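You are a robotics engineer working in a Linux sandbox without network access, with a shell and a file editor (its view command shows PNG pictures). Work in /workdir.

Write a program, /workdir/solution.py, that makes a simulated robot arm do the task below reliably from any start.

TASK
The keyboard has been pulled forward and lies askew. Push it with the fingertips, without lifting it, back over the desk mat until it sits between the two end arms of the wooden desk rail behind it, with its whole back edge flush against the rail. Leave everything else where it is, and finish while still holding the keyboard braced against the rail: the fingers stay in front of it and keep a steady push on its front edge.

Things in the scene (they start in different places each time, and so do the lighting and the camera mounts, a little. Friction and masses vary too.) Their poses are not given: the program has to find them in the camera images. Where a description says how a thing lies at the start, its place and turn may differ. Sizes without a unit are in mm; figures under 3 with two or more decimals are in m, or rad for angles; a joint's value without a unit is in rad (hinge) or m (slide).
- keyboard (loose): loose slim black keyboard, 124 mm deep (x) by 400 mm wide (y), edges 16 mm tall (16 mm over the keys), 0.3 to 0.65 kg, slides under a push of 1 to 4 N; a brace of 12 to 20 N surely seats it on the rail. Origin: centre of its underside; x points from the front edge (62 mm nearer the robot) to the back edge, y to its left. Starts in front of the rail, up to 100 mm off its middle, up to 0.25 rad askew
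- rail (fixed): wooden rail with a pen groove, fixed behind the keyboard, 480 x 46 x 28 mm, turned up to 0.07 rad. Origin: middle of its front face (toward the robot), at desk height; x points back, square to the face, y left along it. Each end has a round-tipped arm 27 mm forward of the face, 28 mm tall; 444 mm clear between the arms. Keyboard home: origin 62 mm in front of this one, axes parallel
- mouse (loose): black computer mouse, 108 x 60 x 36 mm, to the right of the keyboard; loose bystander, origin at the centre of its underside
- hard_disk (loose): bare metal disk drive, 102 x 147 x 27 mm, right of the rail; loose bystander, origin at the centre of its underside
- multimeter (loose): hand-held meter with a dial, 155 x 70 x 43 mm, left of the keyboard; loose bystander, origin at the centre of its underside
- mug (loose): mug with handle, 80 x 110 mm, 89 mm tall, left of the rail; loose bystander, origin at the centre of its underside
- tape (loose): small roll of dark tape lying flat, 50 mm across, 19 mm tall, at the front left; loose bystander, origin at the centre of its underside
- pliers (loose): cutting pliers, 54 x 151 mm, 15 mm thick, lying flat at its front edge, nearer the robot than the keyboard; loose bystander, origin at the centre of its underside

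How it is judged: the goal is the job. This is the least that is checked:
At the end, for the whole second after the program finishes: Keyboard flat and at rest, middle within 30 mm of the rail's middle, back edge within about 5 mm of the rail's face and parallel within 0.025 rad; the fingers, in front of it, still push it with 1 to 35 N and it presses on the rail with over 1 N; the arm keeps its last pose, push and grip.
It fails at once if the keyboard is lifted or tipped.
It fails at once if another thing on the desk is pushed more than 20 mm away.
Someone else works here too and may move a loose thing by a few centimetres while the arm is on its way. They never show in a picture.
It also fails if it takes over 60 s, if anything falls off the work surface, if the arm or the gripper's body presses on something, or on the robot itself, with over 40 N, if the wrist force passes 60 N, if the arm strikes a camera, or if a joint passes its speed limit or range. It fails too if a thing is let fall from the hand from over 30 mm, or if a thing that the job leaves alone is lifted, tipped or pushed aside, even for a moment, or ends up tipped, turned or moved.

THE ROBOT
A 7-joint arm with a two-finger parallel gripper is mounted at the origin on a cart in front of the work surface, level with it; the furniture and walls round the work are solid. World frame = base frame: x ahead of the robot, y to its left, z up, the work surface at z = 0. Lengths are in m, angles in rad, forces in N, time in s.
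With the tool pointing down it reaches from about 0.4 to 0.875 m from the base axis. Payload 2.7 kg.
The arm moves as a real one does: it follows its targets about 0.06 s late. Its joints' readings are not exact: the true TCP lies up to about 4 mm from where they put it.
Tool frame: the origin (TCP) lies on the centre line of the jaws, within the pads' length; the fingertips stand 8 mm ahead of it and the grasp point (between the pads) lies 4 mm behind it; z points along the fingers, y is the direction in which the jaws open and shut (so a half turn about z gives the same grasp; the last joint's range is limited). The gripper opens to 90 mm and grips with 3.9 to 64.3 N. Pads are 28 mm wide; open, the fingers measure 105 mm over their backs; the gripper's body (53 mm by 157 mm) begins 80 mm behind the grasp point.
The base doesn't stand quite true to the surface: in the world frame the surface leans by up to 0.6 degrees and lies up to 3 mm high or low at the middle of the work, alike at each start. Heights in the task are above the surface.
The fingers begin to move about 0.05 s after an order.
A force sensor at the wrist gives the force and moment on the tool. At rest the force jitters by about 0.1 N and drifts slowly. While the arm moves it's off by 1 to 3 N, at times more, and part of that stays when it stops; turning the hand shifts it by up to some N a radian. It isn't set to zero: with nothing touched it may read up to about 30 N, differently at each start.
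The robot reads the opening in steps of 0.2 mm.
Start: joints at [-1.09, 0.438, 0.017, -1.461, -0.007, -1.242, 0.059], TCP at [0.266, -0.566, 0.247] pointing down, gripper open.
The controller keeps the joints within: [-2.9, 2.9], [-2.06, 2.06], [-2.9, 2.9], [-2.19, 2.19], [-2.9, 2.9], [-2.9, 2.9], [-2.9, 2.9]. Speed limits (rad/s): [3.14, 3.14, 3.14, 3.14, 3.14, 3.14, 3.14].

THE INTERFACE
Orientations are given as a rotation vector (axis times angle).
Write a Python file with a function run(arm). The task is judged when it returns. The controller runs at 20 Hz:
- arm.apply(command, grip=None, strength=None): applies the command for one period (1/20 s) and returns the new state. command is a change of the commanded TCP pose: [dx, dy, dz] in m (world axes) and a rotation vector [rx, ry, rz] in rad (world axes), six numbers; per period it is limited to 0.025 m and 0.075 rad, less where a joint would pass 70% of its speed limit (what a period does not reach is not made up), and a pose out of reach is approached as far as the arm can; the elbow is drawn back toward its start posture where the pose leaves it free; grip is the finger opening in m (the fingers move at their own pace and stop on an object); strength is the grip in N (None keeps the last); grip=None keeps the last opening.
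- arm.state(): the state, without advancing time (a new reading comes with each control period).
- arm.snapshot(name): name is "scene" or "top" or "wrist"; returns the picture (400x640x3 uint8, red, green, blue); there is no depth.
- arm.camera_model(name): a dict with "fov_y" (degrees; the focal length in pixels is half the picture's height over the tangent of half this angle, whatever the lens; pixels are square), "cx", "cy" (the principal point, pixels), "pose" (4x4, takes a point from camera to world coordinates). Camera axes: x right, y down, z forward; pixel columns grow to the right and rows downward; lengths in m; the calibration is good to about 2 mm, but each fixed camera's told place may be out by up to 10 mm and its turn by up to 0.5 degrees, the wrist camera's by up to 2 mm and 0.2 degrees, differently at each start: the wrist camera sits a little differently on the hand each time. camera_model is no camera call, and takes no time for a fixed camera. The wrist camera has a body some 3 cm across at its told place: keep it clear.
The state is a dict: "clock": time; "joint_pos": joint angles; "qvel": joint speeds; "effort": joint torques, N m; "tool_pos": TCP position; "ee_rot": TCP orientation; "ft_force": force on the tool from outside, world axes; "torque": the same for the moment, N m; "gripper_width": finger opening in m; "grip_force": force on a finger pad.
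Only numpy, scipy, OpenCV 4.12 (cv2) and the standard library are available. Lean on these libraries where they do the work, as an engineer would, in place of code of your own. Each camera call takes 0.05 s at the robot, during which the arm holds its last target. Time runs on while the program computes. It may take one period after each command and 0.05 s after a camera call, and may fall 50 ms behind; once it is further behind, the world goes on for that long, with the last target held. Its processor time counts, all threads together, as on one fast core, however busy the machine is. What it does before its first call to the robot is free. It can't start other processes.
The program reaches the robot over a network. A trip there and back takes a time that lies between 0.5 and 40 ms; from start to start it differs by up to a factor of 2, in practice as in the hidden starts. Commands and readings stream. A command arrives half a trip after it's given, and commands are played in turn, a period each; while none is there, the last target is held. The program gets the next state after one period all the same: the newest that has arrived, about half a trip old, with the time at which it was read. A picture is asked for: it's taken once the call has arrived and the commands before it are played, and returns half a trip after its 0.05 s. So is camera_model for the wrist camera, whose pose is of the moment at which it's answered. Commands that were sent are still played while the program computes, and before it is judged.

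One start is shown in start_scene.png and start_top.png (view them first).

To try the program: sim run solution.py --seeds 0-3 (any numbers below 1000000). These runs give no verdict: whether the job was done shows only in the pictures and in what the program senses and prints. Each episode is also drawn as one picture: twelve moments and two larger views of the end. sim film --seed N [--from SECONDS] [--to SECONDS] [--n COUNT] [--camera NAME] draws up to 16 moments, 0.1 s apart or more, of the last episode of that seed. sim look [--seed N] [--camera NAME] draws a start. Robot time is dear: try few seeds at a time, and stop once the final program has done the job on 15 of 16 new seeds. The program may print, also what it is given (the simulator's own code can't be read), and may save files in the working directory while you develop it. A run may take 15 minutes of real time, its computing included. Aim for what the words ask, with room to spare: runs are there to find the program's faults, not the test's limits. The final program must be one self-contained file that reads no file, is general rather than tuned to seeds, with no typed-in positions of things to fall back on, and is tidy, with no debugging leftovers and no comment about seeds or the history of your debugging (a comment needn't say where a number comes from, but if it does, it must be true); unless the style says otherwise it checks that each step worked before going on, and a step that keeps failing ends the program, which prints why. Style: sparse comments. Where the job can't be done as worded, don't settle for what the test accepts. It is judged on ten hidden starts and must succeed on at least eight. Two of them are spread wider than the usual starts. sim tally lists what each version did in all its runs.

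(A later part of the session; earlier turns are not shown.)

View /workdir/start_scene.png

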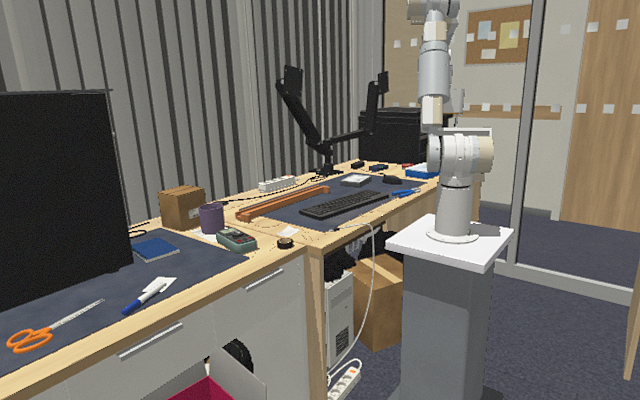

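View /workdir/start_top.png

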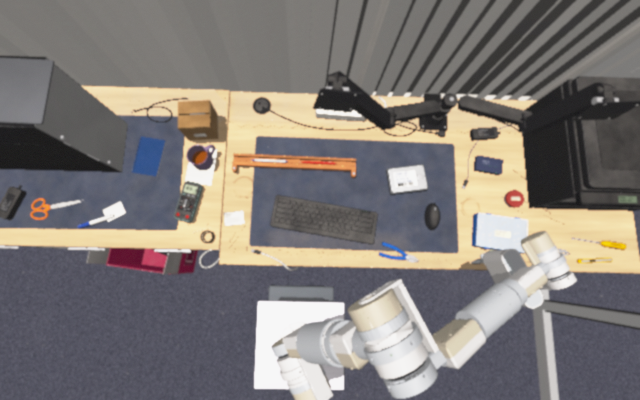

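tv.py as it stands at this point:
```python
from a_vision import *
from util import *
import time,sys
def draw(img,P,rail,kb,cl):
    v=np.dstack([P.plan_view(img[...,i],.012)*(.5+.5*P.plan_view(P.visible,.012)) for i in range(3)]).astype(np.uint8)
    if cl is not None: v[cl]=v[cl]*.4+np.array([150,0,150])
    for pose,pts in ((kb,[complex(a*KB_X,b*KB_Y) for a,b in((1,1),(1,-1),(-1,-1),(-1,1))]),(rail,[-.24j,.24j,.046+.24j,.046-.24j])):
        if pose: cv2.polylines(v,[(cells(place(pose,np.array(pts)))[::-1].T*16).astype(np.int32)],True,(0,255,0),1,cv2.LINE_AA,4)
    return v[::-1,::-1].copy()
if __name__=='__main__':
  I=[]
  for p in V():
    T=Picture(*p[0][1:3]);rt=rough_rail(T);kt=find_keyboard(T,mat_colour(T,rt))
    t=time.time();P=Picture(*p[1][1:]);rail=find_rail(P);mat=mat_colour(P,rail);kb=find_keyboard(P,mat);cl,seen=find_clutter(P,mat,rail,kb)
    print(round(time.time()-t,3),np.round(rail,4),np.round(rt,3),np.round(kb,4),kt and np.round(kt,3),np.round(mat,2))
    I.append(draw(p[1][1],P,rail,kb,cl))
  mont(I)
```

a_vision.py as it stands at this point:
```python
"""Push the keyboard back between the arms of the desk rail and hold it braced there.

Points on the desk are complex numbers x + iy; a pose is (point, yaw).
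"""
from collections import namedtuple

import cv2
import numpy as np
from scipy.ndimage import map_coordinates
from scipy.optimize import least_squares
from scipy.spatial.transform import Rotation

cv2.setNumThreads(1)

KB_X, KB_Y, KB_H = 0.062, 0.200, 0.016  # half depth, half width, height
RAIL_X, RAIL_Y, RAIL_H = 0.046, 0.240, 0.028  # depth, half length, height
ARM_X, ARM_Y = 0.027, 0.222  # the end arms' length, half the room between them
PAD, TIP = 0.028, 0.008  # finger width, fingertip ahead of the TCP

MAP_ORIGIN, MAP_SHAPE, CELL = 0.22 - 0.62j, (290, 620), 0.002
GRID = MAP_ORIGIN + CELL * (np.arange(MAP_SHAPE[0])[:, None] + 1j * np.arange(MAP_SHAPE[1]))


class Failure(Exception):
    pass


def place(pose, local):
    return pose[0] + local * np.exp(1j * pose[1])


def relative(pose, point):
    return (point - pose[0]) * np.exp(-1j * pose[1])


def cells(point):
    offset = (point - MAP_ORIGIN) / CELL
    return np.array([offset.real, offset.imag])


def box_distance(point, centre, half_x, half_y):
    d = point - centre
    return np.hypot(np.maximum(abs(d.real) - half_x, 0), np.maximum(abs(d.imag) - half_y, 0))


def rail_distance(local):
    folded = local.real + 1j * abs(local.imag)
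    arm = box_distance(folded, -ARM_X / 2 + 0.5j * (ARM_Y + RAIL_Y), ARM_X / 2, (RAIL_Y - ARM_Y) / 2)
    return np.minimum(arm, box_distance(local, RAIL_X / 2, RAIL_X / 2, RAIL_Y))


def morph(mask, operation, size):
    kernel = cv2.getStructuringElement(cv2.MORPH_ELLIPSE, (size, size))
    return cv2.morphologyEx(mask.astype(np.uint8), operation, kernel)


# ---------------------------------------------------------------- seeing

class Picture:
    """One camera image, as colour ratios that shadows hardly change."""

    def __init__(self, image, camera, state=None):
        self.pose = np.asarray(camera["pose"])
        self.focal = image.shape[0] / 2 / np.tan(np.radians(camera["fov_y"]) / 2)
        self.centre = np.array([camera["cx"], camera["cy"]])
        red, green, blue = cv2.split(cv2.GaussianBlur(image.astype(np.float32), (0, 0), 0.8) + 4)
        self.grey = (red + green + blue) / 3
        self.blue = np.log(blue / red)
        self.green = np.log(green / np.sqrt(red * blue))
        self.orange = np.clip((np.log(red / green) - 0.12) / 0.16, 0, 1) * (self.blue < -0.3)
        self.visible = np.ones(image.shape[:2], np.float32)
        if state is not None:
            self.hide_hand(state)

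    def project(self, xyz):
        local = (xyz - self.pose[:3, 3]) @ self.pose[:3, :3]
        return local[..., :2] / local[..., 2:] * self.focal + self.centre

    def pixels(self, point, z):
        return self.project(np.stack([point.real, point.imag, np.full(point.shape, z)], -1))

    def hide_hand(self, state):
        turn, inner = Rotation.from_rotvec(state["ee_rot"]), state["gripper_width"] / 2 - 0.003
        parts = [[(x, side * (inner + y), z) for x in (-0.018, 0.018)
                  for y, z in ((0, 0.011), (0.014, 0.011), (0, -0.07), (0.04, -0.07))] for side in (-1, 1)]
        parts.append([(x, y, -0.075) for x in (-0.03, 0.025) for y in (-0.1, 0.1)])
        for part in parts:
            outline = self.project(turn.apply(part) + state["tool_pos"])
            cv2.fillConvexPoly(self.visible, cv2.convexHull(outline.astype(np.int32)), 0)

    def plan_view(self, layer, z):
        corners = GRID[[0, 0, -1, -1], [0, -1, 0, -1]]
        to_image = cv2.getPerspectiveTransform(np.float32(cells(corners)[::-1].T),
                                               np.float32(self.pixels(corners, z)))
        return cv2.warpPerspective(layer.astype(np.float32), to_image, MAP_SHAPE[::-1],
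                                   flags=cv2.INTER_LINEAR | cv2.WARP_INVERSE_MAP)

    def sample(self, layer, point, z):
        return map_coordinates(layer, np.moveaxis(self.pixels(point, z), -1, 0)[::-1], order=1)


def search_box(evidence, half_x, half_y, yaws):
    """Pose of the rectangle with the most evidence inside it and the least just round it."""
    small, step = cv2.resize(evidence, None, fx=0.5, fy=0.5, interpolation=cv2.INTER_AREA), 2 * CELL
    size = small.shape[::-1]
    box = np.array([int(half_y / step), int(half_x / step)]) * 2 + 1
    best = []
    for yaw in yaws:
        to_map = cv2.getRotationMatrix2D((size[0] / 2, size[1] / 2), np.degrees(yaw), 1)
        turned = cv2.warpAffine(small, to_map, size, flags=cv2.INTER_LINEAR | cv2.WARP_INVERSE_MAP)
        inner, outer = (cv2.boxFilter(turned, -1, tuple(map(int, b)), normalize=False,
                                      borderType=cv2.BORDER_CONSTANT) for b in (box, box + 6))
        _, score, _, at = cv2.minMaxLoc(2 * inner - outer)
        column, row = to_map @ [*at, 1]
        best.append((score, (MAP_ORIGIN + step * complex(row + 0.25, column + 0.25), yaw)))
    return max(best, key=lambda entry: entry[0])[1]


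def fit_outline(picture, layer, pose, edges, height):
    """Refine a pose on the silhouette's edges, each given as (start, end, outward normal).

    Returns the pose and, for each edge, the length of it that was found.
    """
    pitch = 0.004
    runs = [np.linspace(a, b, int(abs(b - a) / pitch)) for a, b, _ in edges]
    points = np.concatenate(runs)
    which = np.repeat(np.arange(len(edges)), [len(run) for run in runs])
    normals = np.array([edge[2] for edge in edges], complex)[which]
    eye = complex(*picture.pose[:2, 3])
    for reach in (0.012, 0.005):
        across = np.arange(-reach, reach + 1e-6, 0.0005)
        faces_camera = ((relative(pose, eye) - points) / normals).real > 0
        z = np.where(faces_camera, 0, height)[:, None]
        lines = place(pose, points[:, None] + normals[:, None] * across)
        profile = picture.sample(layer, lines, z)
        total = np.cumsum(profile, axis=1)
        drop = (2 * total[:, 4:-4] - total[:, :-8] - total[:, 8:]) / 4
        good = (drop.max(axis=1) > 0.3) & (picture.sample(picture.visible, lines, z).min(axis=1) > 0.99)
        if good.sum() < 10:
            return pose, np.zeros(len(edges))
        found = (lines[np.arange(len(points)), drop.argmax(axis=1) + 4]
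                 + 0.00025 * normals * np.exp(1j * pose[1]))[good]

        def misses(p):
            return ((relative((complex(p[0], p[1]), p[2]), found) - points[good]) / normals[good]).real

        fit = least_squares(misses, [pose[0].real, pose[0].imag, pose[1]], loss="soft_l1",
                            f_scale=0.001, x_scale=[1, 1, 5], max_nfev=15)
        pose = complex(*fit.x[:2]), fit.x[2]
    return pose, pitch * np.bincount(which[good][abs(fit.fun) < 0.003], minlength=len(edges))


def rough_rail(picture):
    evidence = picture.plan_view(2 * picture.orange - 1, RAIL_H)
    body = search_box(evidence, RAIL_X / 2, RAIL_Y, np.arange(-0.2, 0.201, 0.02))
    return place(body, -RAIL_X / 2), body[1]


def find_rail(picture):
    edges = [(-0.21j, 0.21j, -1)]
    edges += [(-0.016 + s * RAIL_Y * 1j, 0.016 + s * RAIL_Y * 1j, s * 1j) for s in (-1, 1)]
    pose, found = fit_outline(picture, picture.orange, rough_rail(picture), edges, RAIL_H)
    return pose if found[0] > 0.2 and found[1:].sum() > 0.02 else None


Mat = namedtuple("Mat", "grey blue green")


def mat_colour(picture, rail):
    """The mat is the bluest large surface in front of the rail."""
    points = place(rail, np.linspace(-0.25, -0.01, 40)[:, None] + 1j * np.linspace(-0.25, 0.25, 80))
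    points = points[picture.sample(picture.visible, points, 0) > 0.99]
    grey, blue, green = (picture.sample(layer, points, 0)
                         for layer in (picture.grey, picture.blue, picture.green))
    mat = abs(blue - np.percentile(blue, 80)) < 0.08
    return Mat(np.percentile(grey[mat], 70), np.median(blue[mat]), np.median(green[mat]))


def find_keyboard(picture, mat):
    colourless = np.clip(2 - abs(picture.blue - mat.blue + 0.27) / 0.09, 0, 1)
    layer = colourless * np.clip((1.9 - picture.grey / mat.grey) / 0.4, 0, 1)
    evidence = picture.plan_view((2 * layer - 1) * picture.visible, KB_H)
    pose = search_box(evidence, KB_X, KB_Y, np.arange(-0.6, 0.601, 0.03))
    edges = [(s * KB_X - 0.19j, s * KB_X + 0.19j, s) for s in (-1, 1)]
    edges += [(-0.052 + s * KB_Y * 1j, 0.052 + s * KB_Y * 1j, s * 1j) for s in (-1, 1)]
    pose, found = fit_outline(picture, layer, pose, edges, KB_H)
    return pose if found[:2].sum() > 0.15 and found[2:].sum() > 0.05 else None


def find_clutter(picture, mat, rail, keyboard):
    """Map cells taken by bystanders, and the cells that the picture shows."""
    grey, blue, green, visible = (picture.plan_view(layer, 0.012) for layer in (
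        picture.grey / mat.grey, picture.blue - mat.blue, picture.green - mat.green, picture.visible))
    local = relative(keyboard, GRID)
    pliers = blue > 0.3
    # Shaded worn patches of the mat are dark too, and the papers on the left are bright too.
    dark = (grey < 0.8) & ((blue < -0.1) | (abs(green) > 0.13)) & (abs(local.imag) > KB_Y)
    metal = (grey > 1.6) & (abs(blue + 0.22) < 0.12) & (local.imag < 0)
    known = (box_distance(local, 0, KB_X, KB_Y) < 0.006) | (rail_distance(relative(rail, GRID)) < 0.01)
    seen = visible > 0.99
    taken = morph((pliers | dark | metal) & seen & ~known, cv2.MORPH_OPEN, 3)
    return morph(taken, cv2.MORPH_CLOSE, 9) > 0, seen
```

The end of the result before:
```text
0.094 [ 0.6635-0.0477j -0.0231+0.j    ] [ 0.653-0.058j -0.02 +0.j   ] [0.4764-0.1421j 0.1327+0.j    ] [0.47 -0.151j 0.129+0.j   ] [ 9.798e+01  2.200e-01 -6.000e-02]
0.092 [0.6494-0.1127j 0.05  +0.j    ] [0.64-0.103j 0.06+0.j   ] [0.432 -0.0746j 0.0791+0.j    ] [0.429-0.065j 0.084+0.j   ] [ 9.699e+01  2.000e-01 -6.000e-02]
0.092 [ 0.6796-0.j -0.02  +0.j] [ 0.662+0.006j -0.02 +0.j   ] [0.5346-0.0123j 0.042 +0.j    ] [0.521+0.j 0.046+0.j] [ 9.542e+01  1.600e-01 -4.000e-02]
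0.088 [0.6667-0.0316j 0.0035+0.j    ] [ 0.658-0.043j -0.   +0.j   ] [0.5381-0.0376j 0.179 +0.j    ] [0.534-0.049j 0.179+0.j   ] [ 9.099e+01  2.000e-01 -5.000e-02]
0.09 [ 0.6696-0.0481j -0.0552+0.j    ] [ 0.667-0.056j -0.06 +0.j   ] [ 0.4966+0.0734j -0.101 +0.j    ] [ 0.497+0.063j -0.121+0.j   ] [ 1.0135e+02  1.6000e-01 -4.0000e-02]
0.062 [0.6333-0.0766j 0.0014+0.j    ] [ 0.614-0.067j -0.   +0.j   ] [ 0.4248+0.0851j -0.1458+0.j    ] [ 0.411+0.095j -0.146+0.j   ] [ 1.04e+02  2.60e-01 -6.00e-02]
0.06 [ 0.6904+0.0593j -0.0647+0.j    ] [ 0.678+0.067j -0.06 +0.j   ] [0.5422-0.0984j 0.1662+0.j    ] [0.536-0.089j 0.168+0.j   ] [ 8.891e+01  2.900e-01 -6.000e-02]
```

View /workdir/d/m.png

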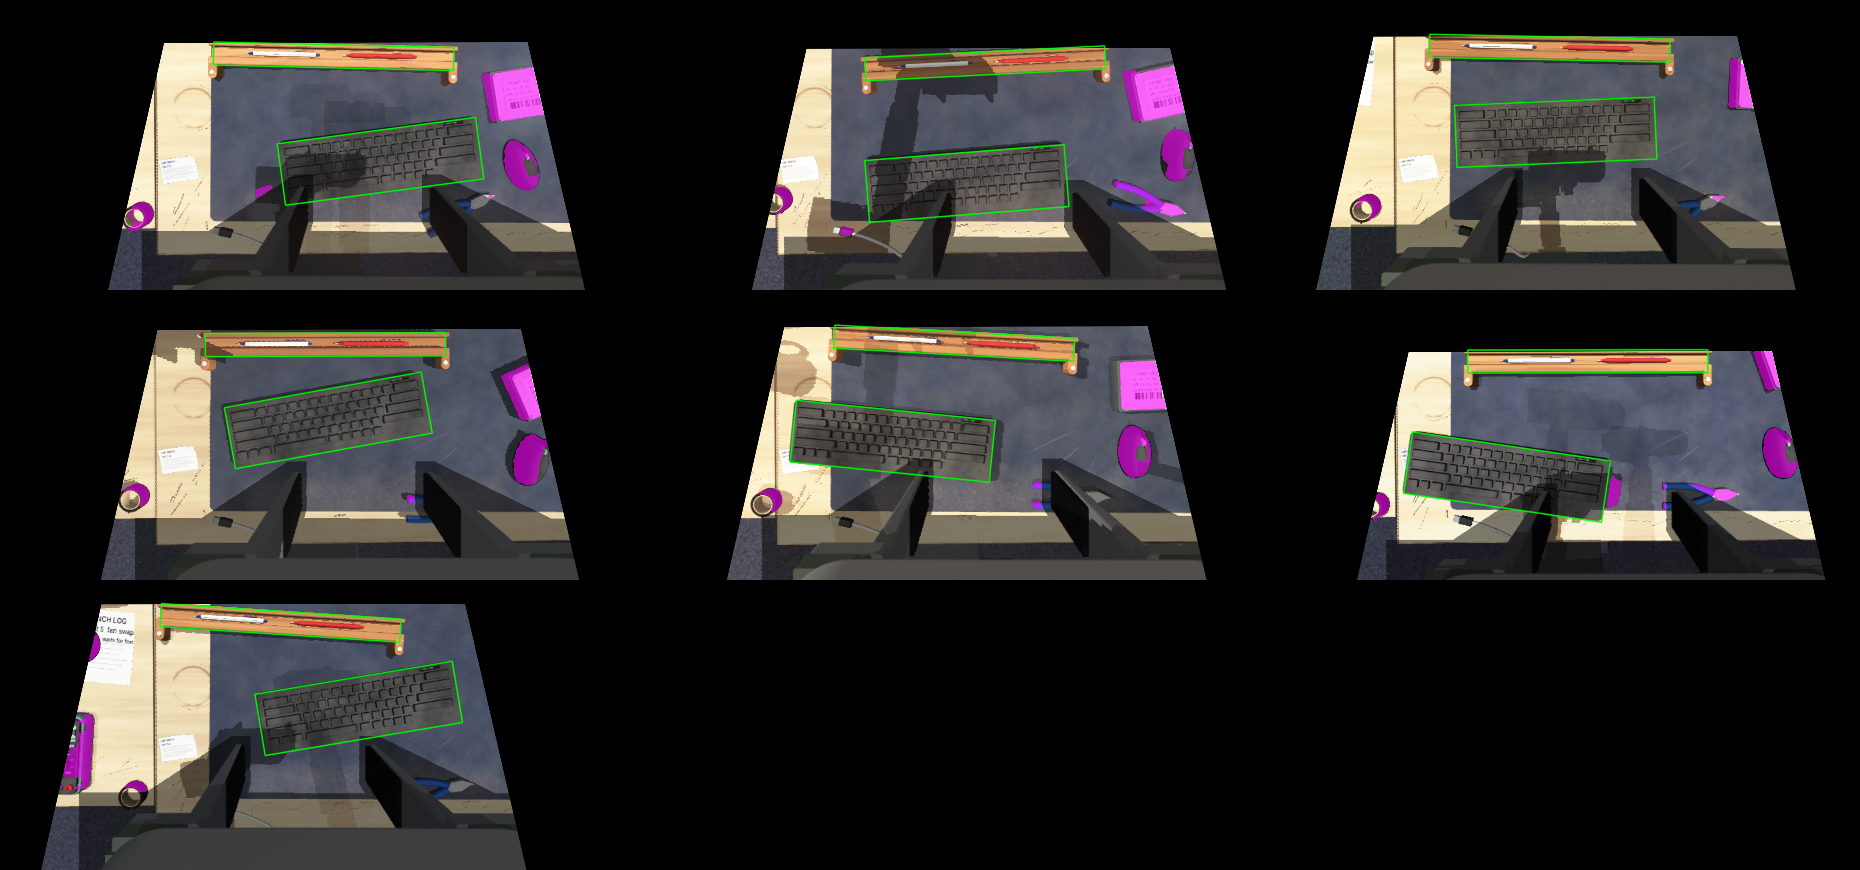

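```bash
cd /workdir; cat > t2.py <<'E'
from tv import *
from scipy.ndimage import label
for p in V():
    P=Picture(*p[1][1:]);rail=find_rail(P);mat=mat_colour(P,rail);kb=find_keyboard(P,mat);cl,seen=find_clutter(P,mat,rail,kb)
    g=P.plan_view(P.grey/mat.grey,.012);b=P.plan_view(P.blue-mat.blue,.012);L,n=label(cl)
    print('shadow mat',np.percentile(g[seen&(abs(b)<.06)&(GRID.real>.36)&(abs(GRID.imag)<.3)],[.5,2,10]).round(2))
    for i in range(1,n+1):
        m=L==i
        if np.median(g[m])<.9:print('  ',GRID[m].mean().round(2),m.sum(),np.percentile(g[m],[3,10,30,50,90]).round(2),np.percentile(b[m],[10,50,90]).round(2))
E
python3 t2.py
```

```text
shadow mat [0.57 0.6  0.8 ]
   (0.37+0.34j) 399 [0.23 0.24 0.27 0.46 1.1 ] [-0.64 -0.6  -0.54]
   (0.42+0.09j) 110 [0.65 0.66 0.67 0.69 0.72] [-0.18 -0.14 -0.1 ]
   (0.47-0.42j) 1105 [0.34 0.36 0.41 0.46 0.76] [-0.24 -0.17 -0.11]
shadow mat [0.48 0.51 0.54]
   (0.34+0.17j) 93 [0.32 0.35 0.56 0.75 0.81] [-0.42 -0.26 -0.24]
   (0.4+0.29j) 248 [0.21 0.22 0.24 0.28 0.61] [-0.59 -0.51 -0.45]
   (0.38+0.13j) 5 [0.53 0.54 0.54 0.54 0.55] [-0.13 -0.12 -0.11]
   (0.49-0.49j) 1080 [0.39 0.41 0.45 0.53 0.76] [-0.22 -0.18 -0.11]
shadow mat [0.5  0.51 0.56]
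   (0.39+0.36j) 271 [0.18 0.19 0.23 0.31 0.79] [-0.61 -0.51 -0.41]
shadow mat [0.52 0.55 0.93]
   (0.39+0.34j) 241 [0.27 0.29 0.38 0.43 0.62] [-0.56 -0.52 -0.48]
   (0.46-0.44j) 1180 [0.23 0.24 0.25 0.26 0.63] [-0.23 -0.14 -0.1 ]
shadow mat [0.49 0.63 0.79]
   (0.38+0.31j) 245 [0.2  0.21 0.22 0.28 0.59] [-0.6  -0.48 -0.4 ]
   (0.48-0.41j) 1191 [0.33 0.36 0.4  0.44 0.74] [-0.25 -0.16 -0.12]
shadow mat [0.51 0.6  0.83]
   (0.37+0.33j) 226 [0.11 0.12 0.15 0.18 0.52] [-0.66 -0.58 -0.46]
   (0.37-0.23j) 20 [0.43 0.46 0.6  0.89 1.33] [0.51 1.07 1.14]
   (0.39-0.13j) 311 [0.6  0.61 0.62 0.63 0.66] [-0.18 -0.14 -0.11]
   (0.47-0.46j) 1139 [0.13 0.16 0.21 0.27 0.71] [-0.28 -0.19 -0.14]
   (0.64-0.44j) 639 [0.23 0.24 0.26 0.76 2.45] [-0.25 -0.19 -0.15]
shadow mat [0.55 0.57 0.84]
   (0.39+0.34j) 147 [0.2  0.21 0.22 0.26 0.57] [-0.66 -0.61 -0.55]
   (0.45+0.46j) 1234 [0.4  0.49 0.56 0.64 1.25] [-0.29 -0.12 -0.11]
   (0.39+0.5j) 5 [0.57 0.58 0.59 0.6  0.71] [-0.28 -0.27 -0.27]
   (0.66+0.43j) 155 [0.46 0.47 0.49 0.52 0.58] [-0.16 -0.14 -0.13]
```

```bash
cd /workdir; python3 - <<'E'
s=open('a_vision.py').read()
a=s.index("    pliers = blue > 0.3")
s=s[:a]+'''    seen = visible > 0.99
    free = seen & (box_distance(local, 0, KB_X, KB_Y) > 0.006) & (rail_distance(relative(rail, GRID)) > 0.01)
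    pliers = blue > 0.3
    metal = (grey > 1.6) & (abs(blue + 0.22) < 0.12) & (local.imag < 0)  # bright on the left is paper
    taken = morph((pliers | metal) & free, cv2.MORPH_OPEN, 3)
    dark = (grey < 0.4) | (grey < 0.8) & ((blue < -0.1) | (abs(green) > 0.13))
    count, blobs = cv2.connectedComponents(morph(dark & free & (abs(local.imag) > KB_Y), cv2.MORPH_OPEN, 3))
    for index in range(1, count):
        blob = blobs == index
        low, high = np.percentile(grey[blob], [3, 90])
        if low < 0.48 or low < 0.62 * high:  # a shadow is paler and more even
            cv2.fillConvexPoly(taken, cv2.convexHull(cv2.findNonZero(blob.astype(np.uint8))), 1)
    return morph(taken, cv2.MORPH_CLOSE, 7) > 0, seen

'''
s=s.replace("(0, -0.07), (0.04, -0.07))","(0, -0.045), (0.03, -0.045))").replace("for x in (-0.018, 0.018)","for x in (-0.016, 0.016)")
s=s.replace("[(x, y, -0.075) for x in (-0.03, 0.025) for y in (-0.1, 0.1)]","[(x, y, -0.08) for x in (-0.03, 0.03) for y in (-0.1, 0.1)]")
open('a_vision.py','w').write(s)
E
python3 -c "
from tv import *
I=[]
for p in V()[:2]:
    P=Picture(*p[1][1:]);I.append((p[1][1]*np.dstack([P.visible*0+1,.5+.5*P.visible,P.visible*0+1])).astype(np.uint8))
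mont(I,2,'d/n.png')
"; python3 tv.py >/dev/null
```

View /workdir/d/n.png

View /workdir/d/m.png

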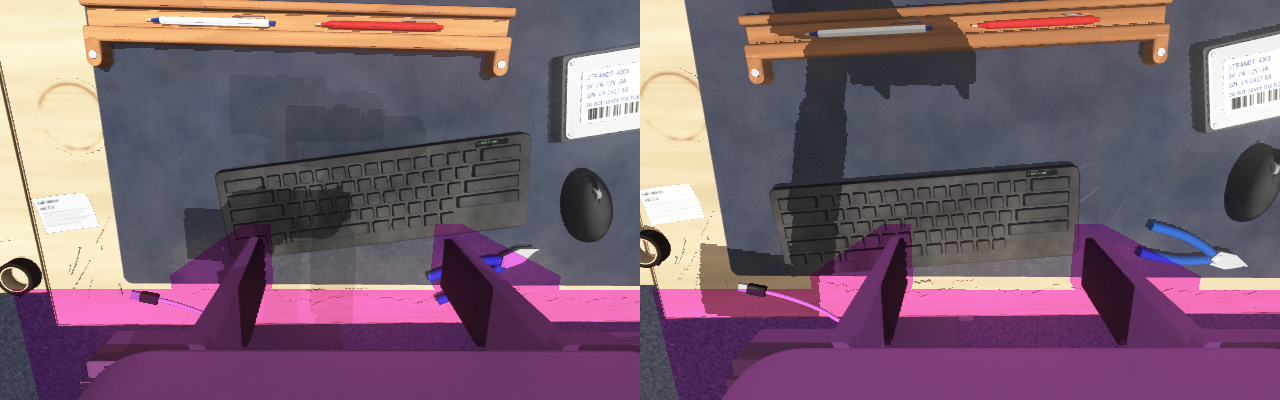

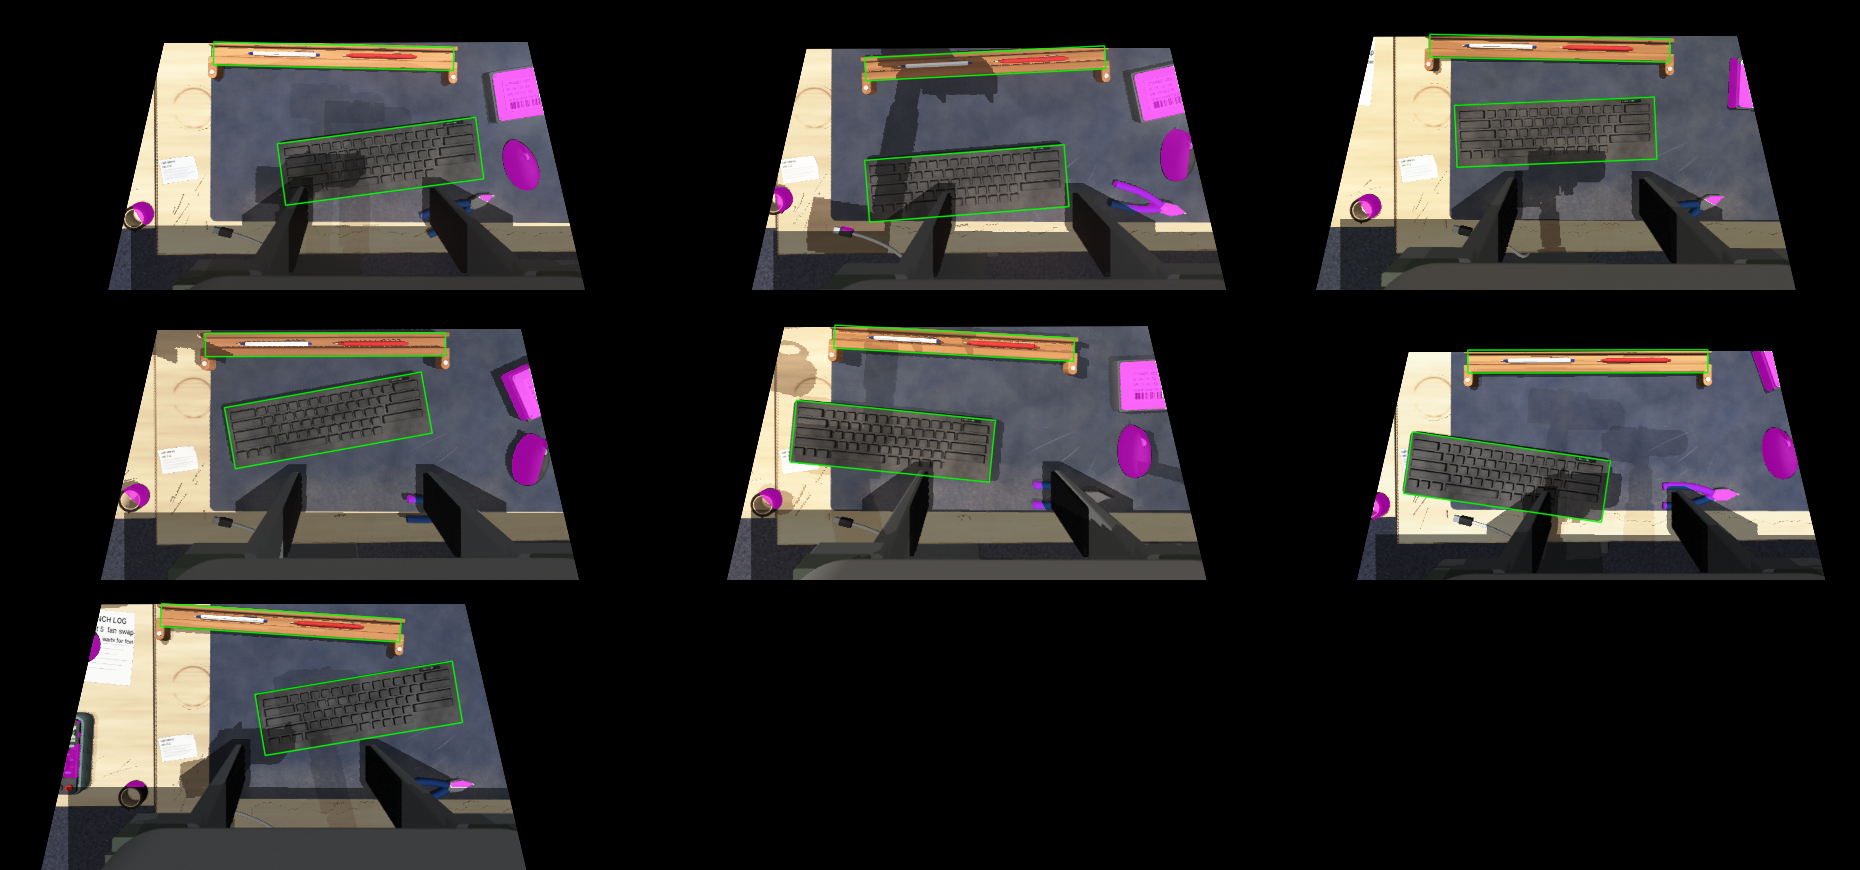

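```bash
cd /workdir; python3 - <<'E'
s=open('a_vision.py').read()
s=s.replace("(0, -0.045), (0.03, -0.045))","(0, -0.075), (0.02, -0.075))")
s=s.replace("[(x, y, -0.08) for x in (-0.03, 0.03) for y in (-0.1, 0.1)]","[(x, y, -0.072) for x in (-0.03, 0.015) for y in (-0.1, 0.1)]")
a=s.index("    grey, blue, green, visible = (picture.plan_view");b=s.index("    count, blobs")
s=s[:a]+'''    grey, blue, green = picture.grey / mat.grey, picture.blue - mat.blue, picture.green - mat.green

    def on_map(mask, z=0.012):
        return picture.plan_view(mask * picture.visible, z) > 0.5

    coloured = on_map((blue > 0.3) | (blue > -0.15) & (abs(green) > 0.14))
    metal = on_map((grey > 1.6) & (abs(blue + 0.22) < 0.12), 0.027)
    dark = on_map((grey < 0.4) | (grey < 0.8) & (blue < -0.1))
    grey, seen = picture.plan_view(grey, 0.012), on_map(1)
    local = relative(keyboard, GRID)
    free = (box_distance(local, 0, KB_X, KB_Y) > 0.006) & (rail_distance(relative(rail, GRID)) > 0.012)
    taken = morph((coloured | metal & (local.imag < 0)) & free, cv2.MORPH_OPEN, 3)  # paper lies on the left
'''+s[b:]
open('a_vision.py','w').write(s)
E
cat > b_plan.py <<'E'

# ---------------------------------------------------------------- planning (in the rail's frame)

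# The toe is the middle of the line through the fingertips' leading edges. It travels from start
# to end, touches the keyboard after gap, and leaves it at the pose after.
Stroke = namedtuple("Stroke", "kind start end yaw opening gap after cost room")

HOME_TOE = -2 * KB_X
CENTRED = 0.009
PIVOT = 0.23  # pushed by one finger, the keyboard turns about a point about this far from its middle
NEAREST = 0.35  # the keyboard is not pushed nearer to the base than this
RIM = np.concatenate([s * np.r_[KB_X + 1j * np.linspace(-KB_Y, KB_Y, 41),
                                np.linspace(-KB_X, KB_X, 13) + 1j * KB_Y] for s in (-1, 1)])


def front_middle(keyboard):
    return place(keyboard, -KB_X)


def crowding(distance, wanted):
    return 10 * max(0, 1 - distance / wanted) ** 2


class Planner:
    """Chooses two-finger pushes that keep the fingers and the keyboard clear of everything else.

    The fingers always straddle the keyboard's middle, so that it squares itself against them.
    """

    def __init__(self, rail, clutter):
        self.rail = rail
        self.distance = CELL * cv2.distanceTransform(np.uint8(~clutter), cv2.DIST_L2, 5)

    def room(self, local):
        return map_coordinates(self.distance, cells(place(self.rail, local)), order=1, mode="nearest").min()

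    def rate(self, kind, start, end, yaw, opening, gap, poses):
        across = opening / 2 + np.array([0, 0.006, 0.012])
        along = np.arange(-PAD, abs(end - start), 0.004)
        fingers = place((start, yaw), along[:, None] + 1j * np.r_[across, -across])
        finger_room = min(self.room(fingers), rail_distance(fingers).min())
        rims = np.array([place(pose, RIM) for pose in poses])
        rim_room = self.room(rims[1:])
        cost = 1 + crowding(finger_room, 0.02) + crowding(rim_room, 0.025)
        cost += 30 * (0.014 - gap) + 8 * (0.09 - opening)
        if kind != "home":
            cost += 0.4 * crowding(rail_distance(rims[1:]).min(), 0.012)
            nearest = place(self.rail, rims).real.min(axis=1)
            cost += 200 * max(0, min(NEAREST, nearest[0]) - nearest[-1])
        return Stroke(kind, start, end, yaw, opening, gap, poses[-1], cost, min(finger_room, rim_room))

    def front(self, keyboard, length=None):
        """Push toward the rail by length, or all the way home."""
        middle, skew, options = front_middle(keyboard), keyboard[1], []
        for opening, shift, gap in ((0.09, 0, 0.014), (0.09, 0, 0.007), (0.06, 0.012, 0.01), (0.06, -0.012, 0.01)):
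            lever = opening / 2 + 0.007 + shift * np.sign(skew)
            touch = middle + 1j * shift - lever * abs(np.tan(skew))
            travel = HOME_TOE - touch.real if length is None else length
            poses = []
            for done in np.linspace(0, travel, 8):
                yaw = np.sign(skew) * max(0, abs(skew) - done / (PIVOT + lever))
                edge = complex(touch.real + done + lever * abs(np.tan(yaw)), middle.imag)
                poses.append((place((edge, yaw), KB_X), yaw))
            options.append(self.rate("home" if length is None else "front", touch - gap, touch + travel,
                                     0.0, opening, gap, poses))
        return min(options, key=lambda stroke: stroke.cost)

    def side(self, keyboard, share=1.0):
        """Push on one end, along the keyboard, for a share of the way to the rail's middle."""
        centre, skew = keyboard
        offset, options = front_middle(keyboard).imag, []
        yaw = skew - np.sign(offset) * np.pi / 2
        travel = share * abs(offset) / np.cos(skew)
        poses = [(place((centre, yaw), done), skew) for done in np.linspace(0, travel, 8)]
        for opening, shift in ((0.078, 0), (0.05, 0.012), (0.05, -0.012)):
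            for gap in (0.014, 0.009, 0.005):
                start, end = (place((centre, yaw), complex(x - KB_Y, shift)) for x in (-gap, travel))
                options.append(self.rate("side", start, end, yaw, opening, gap, poses))
        return min(options, key=lambda stroke: stroke.cost)

    def finish(self, keyboard):
        between_arms = place(keyboard, KB_X + KB_Y * np.array([1j, -1j])).real.min() > -ARM_X + 0.01
        if between_arms or abs(front_middle(keyboard).imag) < CENTRED:
            return [self.front(keyboard)]
        side = self.side(keyboard)
        return [side, self.front(side.after)]

    def plan(self, keyboard):
        plans = [self.finish(keyboard)]
        if len(plans[0]) > 1:
            for opener in ([], [self.side(keyboard, 0.3)], [self.side(keyboard, 0.6)]):
                pose = opener[0].after if opener else keyboard
                for length in np.arange(0.025, -ARM_X - KB_X - pose[0].real, 0.025):
                    front = self.front(pose, length)
                    plans.append(opener + [front] + self.finish(front.after))
        return min(plans, key=lambda plan: sum(stroke.cost for stroke in plan))

E
cat > tp.py <<'E'
exec(open('a_vision.py').read()+open('b_plan.py').read())
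from tv import draw,V,mont
import time
I=[]
for p in V():
    P=Picture(*p[1][1:]);rail=find_rail(P);mat=mat_colour(P,rail);kb=find_keyboard(P,mat);cl,seen=find_clutter(P,mat,rail,kb)
    t=time.time();k=(relative(rail,kb[0]),kb[1]-rail[1]);pl=Planner(rail,cl).plan(k);print(np.round(k,3),round(time.time()-t,3))
    v=draw(p[1][1],P,rail,kb,cl)[::-1,::-1].copy()
    for s in pl:
        print('   ',s.kind,np.round([s.start,s.end],3),s.opening,s.gap,np.round(s.after,3),round(s.cost,2),round(s.room,3))
        cv2.polylines(v,[cells(place(rail,place(s.after,RIM[[0,40,54,94]])))[::-1].T.astype(np.int32)],True,(255,255,0))
    I.append(v[::-1,::-1])
mont(I)
E
python3 tp.py
```

View /workdir/d/m.png

```text
[-0.185-0.099j  0.157+0.j   ] 0.048
    side [-0.165-0.303j -0.183-0.19j ] 0.05 0.005 [-0.202+0.01j  0.157+0.j  ] 4.09 0.01
    home [-0.285+0.j -0.124+0.j] 0.09 0.014 [-0.062+0.j  0.   +0.j] 1.0 0.081
[-0.215+0.049j  0.028+0.j   ] 0.062
    side [-0.221+0.263j -0.219+0.202j] 0.078 0.014 [-0.214+0.002j  0.028+0.j   ] 1.17 0.018
    home [-0.291+0.j -0.124+0.j] 0.09 0.014 [-0.062+0.j  0.   +0.j] 1.0 0.035
[-0.145-0.015j  0.062+0.j   ] 0.023
    side [-0.131-0.229j -0.134-0.196j] 0.078 0.014 [-0.146+0.004j  0.062+0.j   ] 1.1 0.053
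    home [-0.225+0.j -0.124+0.j] 0.09 0.014 [-0.062+0.j  0.   +0.j] 1.0 0.123
[-0.129-0.006j  0.175+0.j   ] 0.015
    side [-0.103-0.218j -0.108-0.188j] 0.05 0.014 [-0.131+0.011j  0.175+0.j   ] 1.32 0.035
    home [-0.216+0.j -0.124+0.j] 0.09 0.014 [-0.062+0.j  0.   +0.j] 1.0 0.114
[-0.179+0.112j -0.046+0.j   ] 0.035
    front [-0.258+0.115j -0.219+0.115j] 0.09 0.014 [-0.157+0.115j -0.   +0.j   ] 1.0 0.062
    side [-0.157+0.329j -0.157+0.2j  ] 0.078 0.014 [-0.157+0.j -0.   +0.j] 1.1 0.027
    home [-0.233+0.j -0.124+0.j] 0.09 0.014 [-0.062+0.j  0.   +0.j] 1.0 0.041
[-0.208+0.162j -0.147+0.j   ] 0.046
    front [-0.291+0.171j -0.177+0.171j] 0.09 0.014 [-0.115+0.171j -0.   +0.j   ] 1.0 0.032
    side [-0.115+0.385j -0.115+0.2j  ] 0.078 0.014 [-0.115+0.j -0.   +0.j] 1.1 0.037
    home [-0.191+0.j -0.124+0.j] 0.09 0.014 [-0.062+0.j  0.   +0.j] 1.0 0.052
[-0.138-0.167j  0.231+0.j   ] 0.019
    side [-0.089-0.375j -0.134-0.18j ] 0.078 0.014 [-0.18 +0.014j  0.231+0.j   ] 1.1 0.04
    home [-0.267-0.j -0.124-0.j] 0.09 0.014 [-0.062-0.j  0.   +0.j] 1.0 0.078
```

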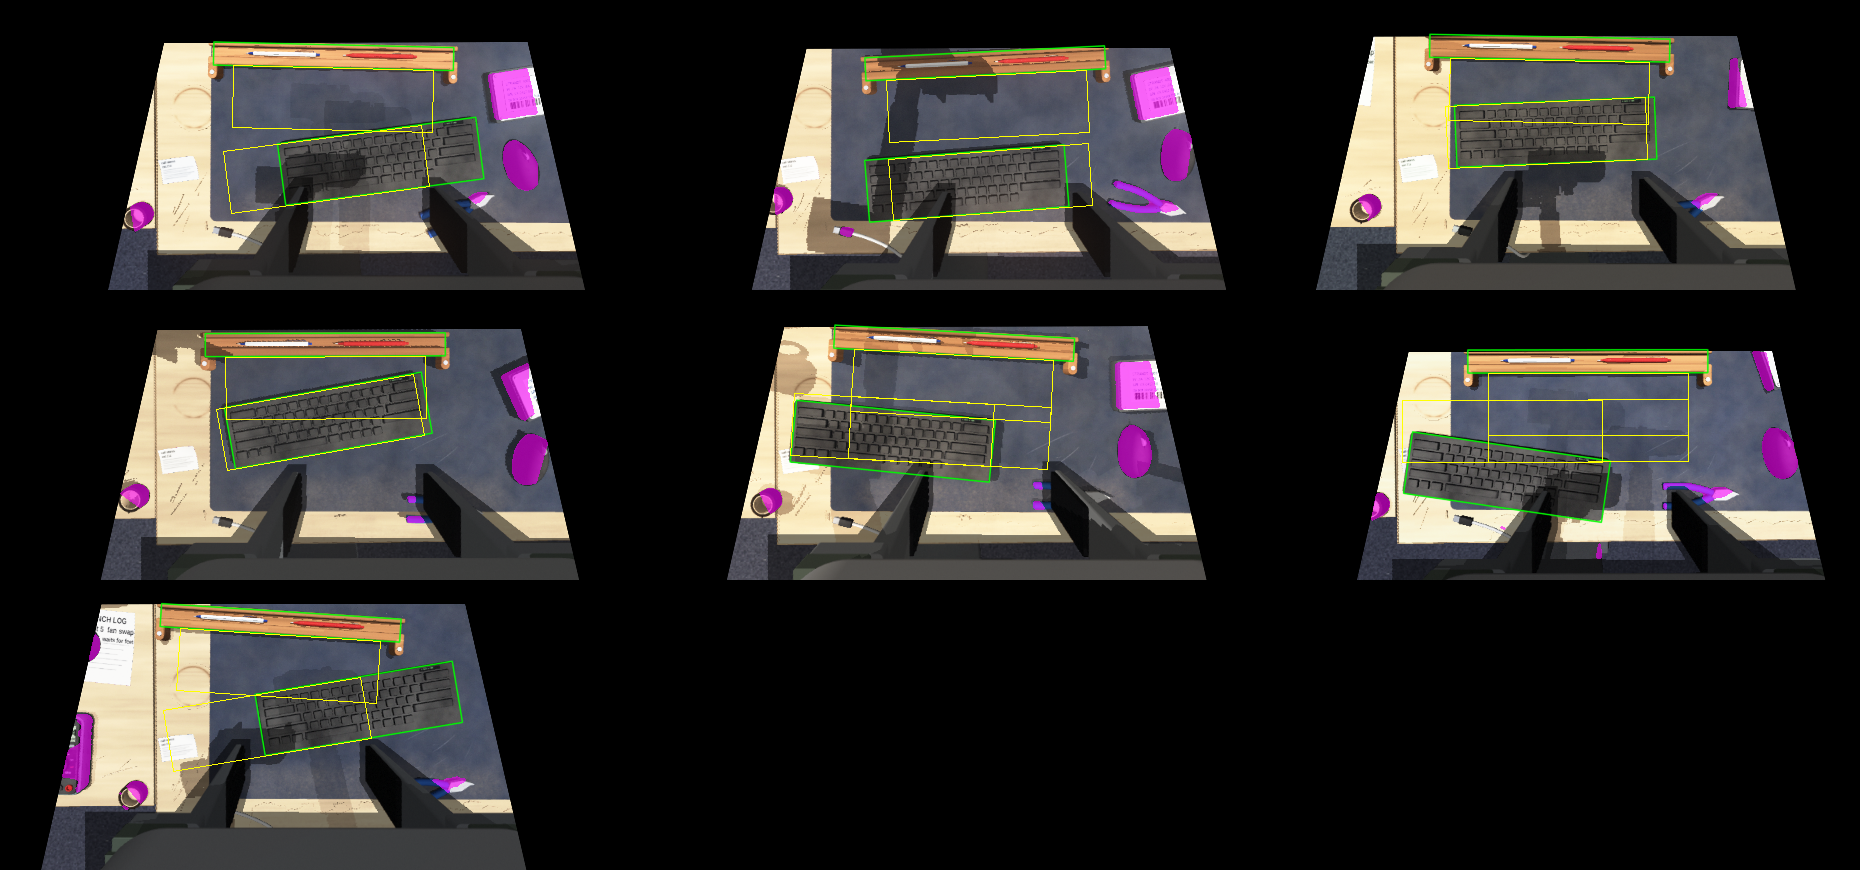

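```bash
cd /workdir; sed -i 's/cost += 30 \* (0.014 - gap) + 8/cost += 0.4 * crowding(gap, 0.014) + 8/; s/(0.014, 0.009, 0.005)/(0.014, 0.01, 0.006)/' b_plan.py
cat > c_move.py <<'E'

# ---------------------------------------------------------------- moving

PERIOD = 0.05
SURVEY_Z, HOVER_Z, CLEAR_Z = 0.33, 0.16, 0.055  # fingertip heights
RIDE = 0.006  # fingertips above the desk while pushing
BRACE = 15.0


def stance(point, z, yaw):
    """Hand pose [toe x, y, z, yaw, lean]. Near the base it leans forward to stay within reach."""
    lean = np.clip((0.44 - abs(point)) / 0.32, 0, 0.3) if abs(yaw) < 0.5 else 0
    return np.array([point.real, point.imag, z, yaw, lean])


class Hand:
    TOE = np.array([PAD / 2, 0, TIP])

    def __init__(self, arm):
        self.arm, self.state, self.opening = arm, arm.state(), None
        self.target = self.measured()
        self.zero = np.array(self.state["ft_force"])

    def tool(self, pose):
        turn = Rotation.from_euler("ZYX", [pose[3], pose[4], np.pi])
        return pose[:3] - turn.apply(self.TOE), turn

    def measured(self):
        turn = Rotation.from_rotvec(self.state["ee_rot"])
        return np.r_[self.state["tool_pos"] + turn.apply(self.TOE), turn.as_euler("ZYX")[:2]]

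    def force(self):
        return self.state["ft_force"] - self.zero

    def push(self):
        return -self.force()[:2] @ [np.cos(self.target[3]), np.sin(self.target[3])]

    def step(self, pose):
        (old, old_turn), (new, new_turn) = self.tool(self.target), self.tool(pose)
        command = np.r_[new - old, (new_turn * old_turn.inv()).as_rotvec()]
        self.state, self.target = self.arm.apply(command, grip=self.opening), pose

    def hold(self, periods):
        for _ in range(periods):
            self.step(self.target)

    def tare(self):
        self.hold(3)
        self.zero = np.array(self.state["ft_force"])

    def travel(self, *poses, speed=0.35):
        """Free move through the poses, with eased ends and rounded corners."""
        path = [self.target]
        for pose in poses:
            change = pose - path[-1]
            seconds = max(np.linalg.norm(change[:3]) / speed, abs(change[3:]).max() / 1.2)
            path += list(np.linspace(path[-1], pose, int(seconds / PERIOD) + 2)[1:])
        for pose in uniform_filter1d(np.array(path + [path[-1]] * 6), 7, axis=0, mode="nearest", origin=3)[1:]:
            self.step(pose)

    def slide(self, pose, speed, stop):
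        """Straight move that ends early, returning True, once stop() holds."""
        count = int(np.linalg.norm((pose - self.target)[:3]) / speed / PERIOD) + 2
        for between in np.linspace(self.target, pose, count)[1:]:
            self.step(between)
            if stop():
                return True
        return False

    def picture(self):
        self.hold(5)
        image, camera = self.arm.snapshot("wrist"), self.arm.camera_model("wrist")
        self.state = self.arm.state()
        self.target = self.measured()
        return Picture(image, camera, self.state)


class Job:
    def __init__(self, arm):
        self.hand = Hand(arm)
        self.rail = rough_rail(Picture(arm.snapshot("top"), arm.camera_model("top")))
        self.clutter = np.zeros(MAP_SHAPE, bool)
        self.mat = self.keyboard = None
        self.desk = None

    def at(self, local, z, yaw=0.0):
        return stance(place(self.rail, local), z, self.rail[1] + yaw)

    def update(self, picture):
        keyboard = find_keyboard(picture, self.mat)
        if keyboard is None:
            return False
        taken, seen = find_clutter(picture, self.mat, self.rail, keyboard)
        self.clutter = np.where(seen, taken, self.clutter)
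        self.keyboard = relative(self.rail, keyboard[0]), keyboard[1] - self.rail[1]
        return True

    def survey(self):
        """Find everything from high up, with the fingers shut so that they hide little."""
        self.hand.opening = 0.004
        for spot in (-0.11, -0.09 + 0.05j, -0.13 - 0.05j):
            self.hand.travel(self.at(spot, SURVEY_Z))
            picture = self.hand.picture()
            rail = find_rail(picture)
            if rail is not None:
                self.rail, self.mat = rail, mat_colour(picture, rail)
                if self.update(picture):
                    return
        raise Failure("cannot find the rail and the keyboard")

    def hover(self, stroke):
        ahead = 0.02 if stroke.kind == "side" else 0.04
        return self.at(place((stroke.start, stroke.yaw), ahead), HOVER_Z, stroke.yaw)

    def choose(self):
        """The next stroke, confirmed by a look from just above its start."""
        stroke = Planner(self.rail, self.clutter).plan(self.keyboard)[0]
        for _ in range(4):
            above = self.hover(stroke)
            self.hand.opening = stroke.opening
            self.hand.travel(above)
            if not self.update(self.hand.picture()):
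                self.survey()
                stroke = Planner(self.rail, self.clutter).plan(self.keyboard)[0]
                continue
            stroke = Planner(self.rail, self.clutter).plan(self.keyboard)[0]
            change = self.hover(stroke) - above
            if np.linalg.norm(change[:2]) < 0.04 and abs(change[3]) < 0.3 and stroke.room > 0.002:
                return stroke
        raise Failure("found no push that is clear of the other things")

    def land(self, stroke):
        """Lower the fingers until they feel the desk. Returns the height to push at, or None."""
        hand = self.hand
        hand.opening = stroke.opening

        def over(z):
            return self.at(stroke.start, z, stroke.yaw)

        def touching():
            return hand.force()[2] > 3.5

        hand.travel(over(CLEAR_Z + 0.02), over(CLEAR_Z - 0.01), speed=0.2)
        hand.tare()
        if hand.slide(over(0.011), 0.03, touching) or not hand.slide(over(-0.012), 0.012, touching):
            return None
        height = hand.measured()[2] + RIDE
        hand.slide(over(height), 0.04, lambda: False)
        hand.tare()
        return height

    def shove(self, stroke, height):
        hand = self.hand
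        hand.slide(self.at(stroke.end, height, stroke.yaw), 0.04, lambda: hand.push() > 9)
        hand.hold(3)
        self.keyboard = stroke.after

    def seat(self, stroke, height):
        hand = self.hand
        if not hand.slide(self.at(HOME_TOE - 0.008, height), 0.04, lambda: hand.push() > 9):
            hand.slide(self.at(HOME_TOE + 0.015, height), 0.008, lambda: hand.push() > 10)
        hand.hold(20)
        print("seat", relative(self.rail, complex(*hand.measured()[:2])), hand.force())
        return True

    def withdraw(self):
        back = self.hand.target.copy()
        back[:2] -= 0.006 * np.array([np.cos(back[3]), np.sin(back[3])])
        self.hand.slide(back, 0.04, lambda: False)
        self.hand.travel(np.r_[back[:2], HOVER_Z - 0.05, back[3:]], speed=0.25)

    def do(self):
        self.survey()
        for _ in range(7):
            stroke = self.choose()
            height = self.land(stroke)
            if height is not None:
                if stroke.kind != "home":
                    self.shove(stroke, height)
                elif self.seat(stroke, height):
                    return
            self.withdraw()
        raise Failure("the keyboard would not go home")


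def run(arm):
    try:
        Job(arm).do()
    except Failure as failure:
        print("stopped:", failure)
E
sed -i 's/from scipy.ndimage import map_coordinates/from scipy.ndimage import map_coordinates, uniform_filter1d/' a_vision.py
cat > z_dbg.py <<'E'

import pickle,os
_run=run
class _Arm:
    def __init__(s,a): s.a=a;s.log=[];s.pics=[];s.ev=[]
    def apply(s,c,**k):
        r=s.a.apply(c,**k);s.log.append((np.array(c),r));return r
    def state(s): return s.a.state()
    def snapshot(s,n):
        s.im=s.a.snapshot(n);return s.im
    def camera_model(s,n):
        c=s.a.camera_model(n);s.pics.append((n,s.im,c,s.a.state()));return c
def _wrap(name,fmt):
    f=getattr(Job,name)
    def g(self,*a):
        r=f(self,*a);print('%5.1f'%self.hand.state['clock'],name,fmt(self,r,a));return r
    setattr(Job,name,g)
def _u(j,r,a):
    j.hand.arm.ev.append((len(j.hand.arm.pics)-1,j.rail,j.keyboard if r else None,j.clutter.copy()));return r,np.round([j.keyboard[0].real,j.keyboard[0].imag,j.keyboard[1]],4) if r else '', 'mid y %.4f'%front_middle(j.keyboard).imag if r else ''
_wrap('update',_u)
_wrap('choose',lambda j,s,a:'%s %s op %.3f gap %.3f after %s room %.3f'%(s.kind,np.round([s.start,s.end],3),s.opening,s.gap,np.round(s.after,3),s.room))
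_wrap('land',lambda j,r,a:'%s q %s'%(r and round(r,4),j.hand.state['joint_pos'].round(2)))
_wrap('shove',lambda j,r,a:(r,j.hand.force().round(1)))
_wrap('seat',lambda j,r,a:(r,j.hand.force().round(1),np.round(relative(j.rail,complex(*j.hand.measured()[:2])),4)))
def run(arm):
    a=_Arm(arm)
    try: _run(a)
    finally:
        for _ in range(20): a.apply(np.zeros(6))
        print('force change over last s',(a.log[-1][1]['ft_force']-a.log[-21][1]['ft_force']).round(1))
        for n in ('wrist','top','scene'): a.snapshot(n);a.camera_model(n)
        n='d/r_%s.pkl'%os.urandom(3).hex();print(n)
        pickle.dump((a.log,a.pics,a.ev),open(n,'wb'))
E
cat > mk.sh <<'E'
cat a_vision.py b_plan.py c_move.py > solution.py; cat solution.py z_dbg.py > dbg.py
E
sh mk.sh; python3 -c "
import numpy as np
from scipy.ndimage import uniform_filter1d as u
print(u(np.array([0,1,2,3.]+[3]*6),7,mode='nearest',origin=3))"; sim run dbg.py --seeds 24
```

```text
[0.         0.14285714 0.42857143 0.85714286 1.28571429 1.71428571
 2.14285714 2.57142857 2.85714286 3.        ]
seed 24: ran (18.72 s, 0.37 s of it while the program computed)
  peaks (forces smoothed over 0.04 s; joint_speed as a share of its limit): {'wrist_N': 6.47, 'joint_speed': 0.43}; upsets: ['keyboard was moved 35 mm at 3.0 s']
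  printed:
      2.3 update (True, array([-0.2078,  0.1618, -0.1484]), 'mid y 0.1710')
      3.8 update (True, array([-0.2385,  0.1479, -0.1457]), 'mid y 0.1569')
      3.8 choose front [-0.321+0.157j -0.182+0.157j] op 0.090 gap 0.014 after [-0.12+0.157j -0.  +0.j   ] room 0.027
      7.4 land 0.0079 q [ 0.48  0.48 -0.25 -2.18  0.26 -0.8   0.04]
     11.1 shove (None, array([-1.1,  0.2,  0.9]))
     14.0 update (True, array([-0.1142,  0.157 ,  0.0138]), 'mid y 0.1562')
     14.7 update (True, array([-0.1144,  0.1568,  0.013 ]), 'mid y 0.1560')
     15.4 update (True, array([-0.1146,  0.1568,  0.0117]), 'mid y 0.1560')
     16.2 update (True, array([-0.1148,  0.1567,  0.0116]), 'mid y 0.1560')
    stopped: found no push that is clear of the other things
    force change over last s [ 0.  -0.1 -0.2]
    d/r_d73fcb.pkl
seed 24 drawn, picture: /workdir/pics/film_11_24.png
1 run
```

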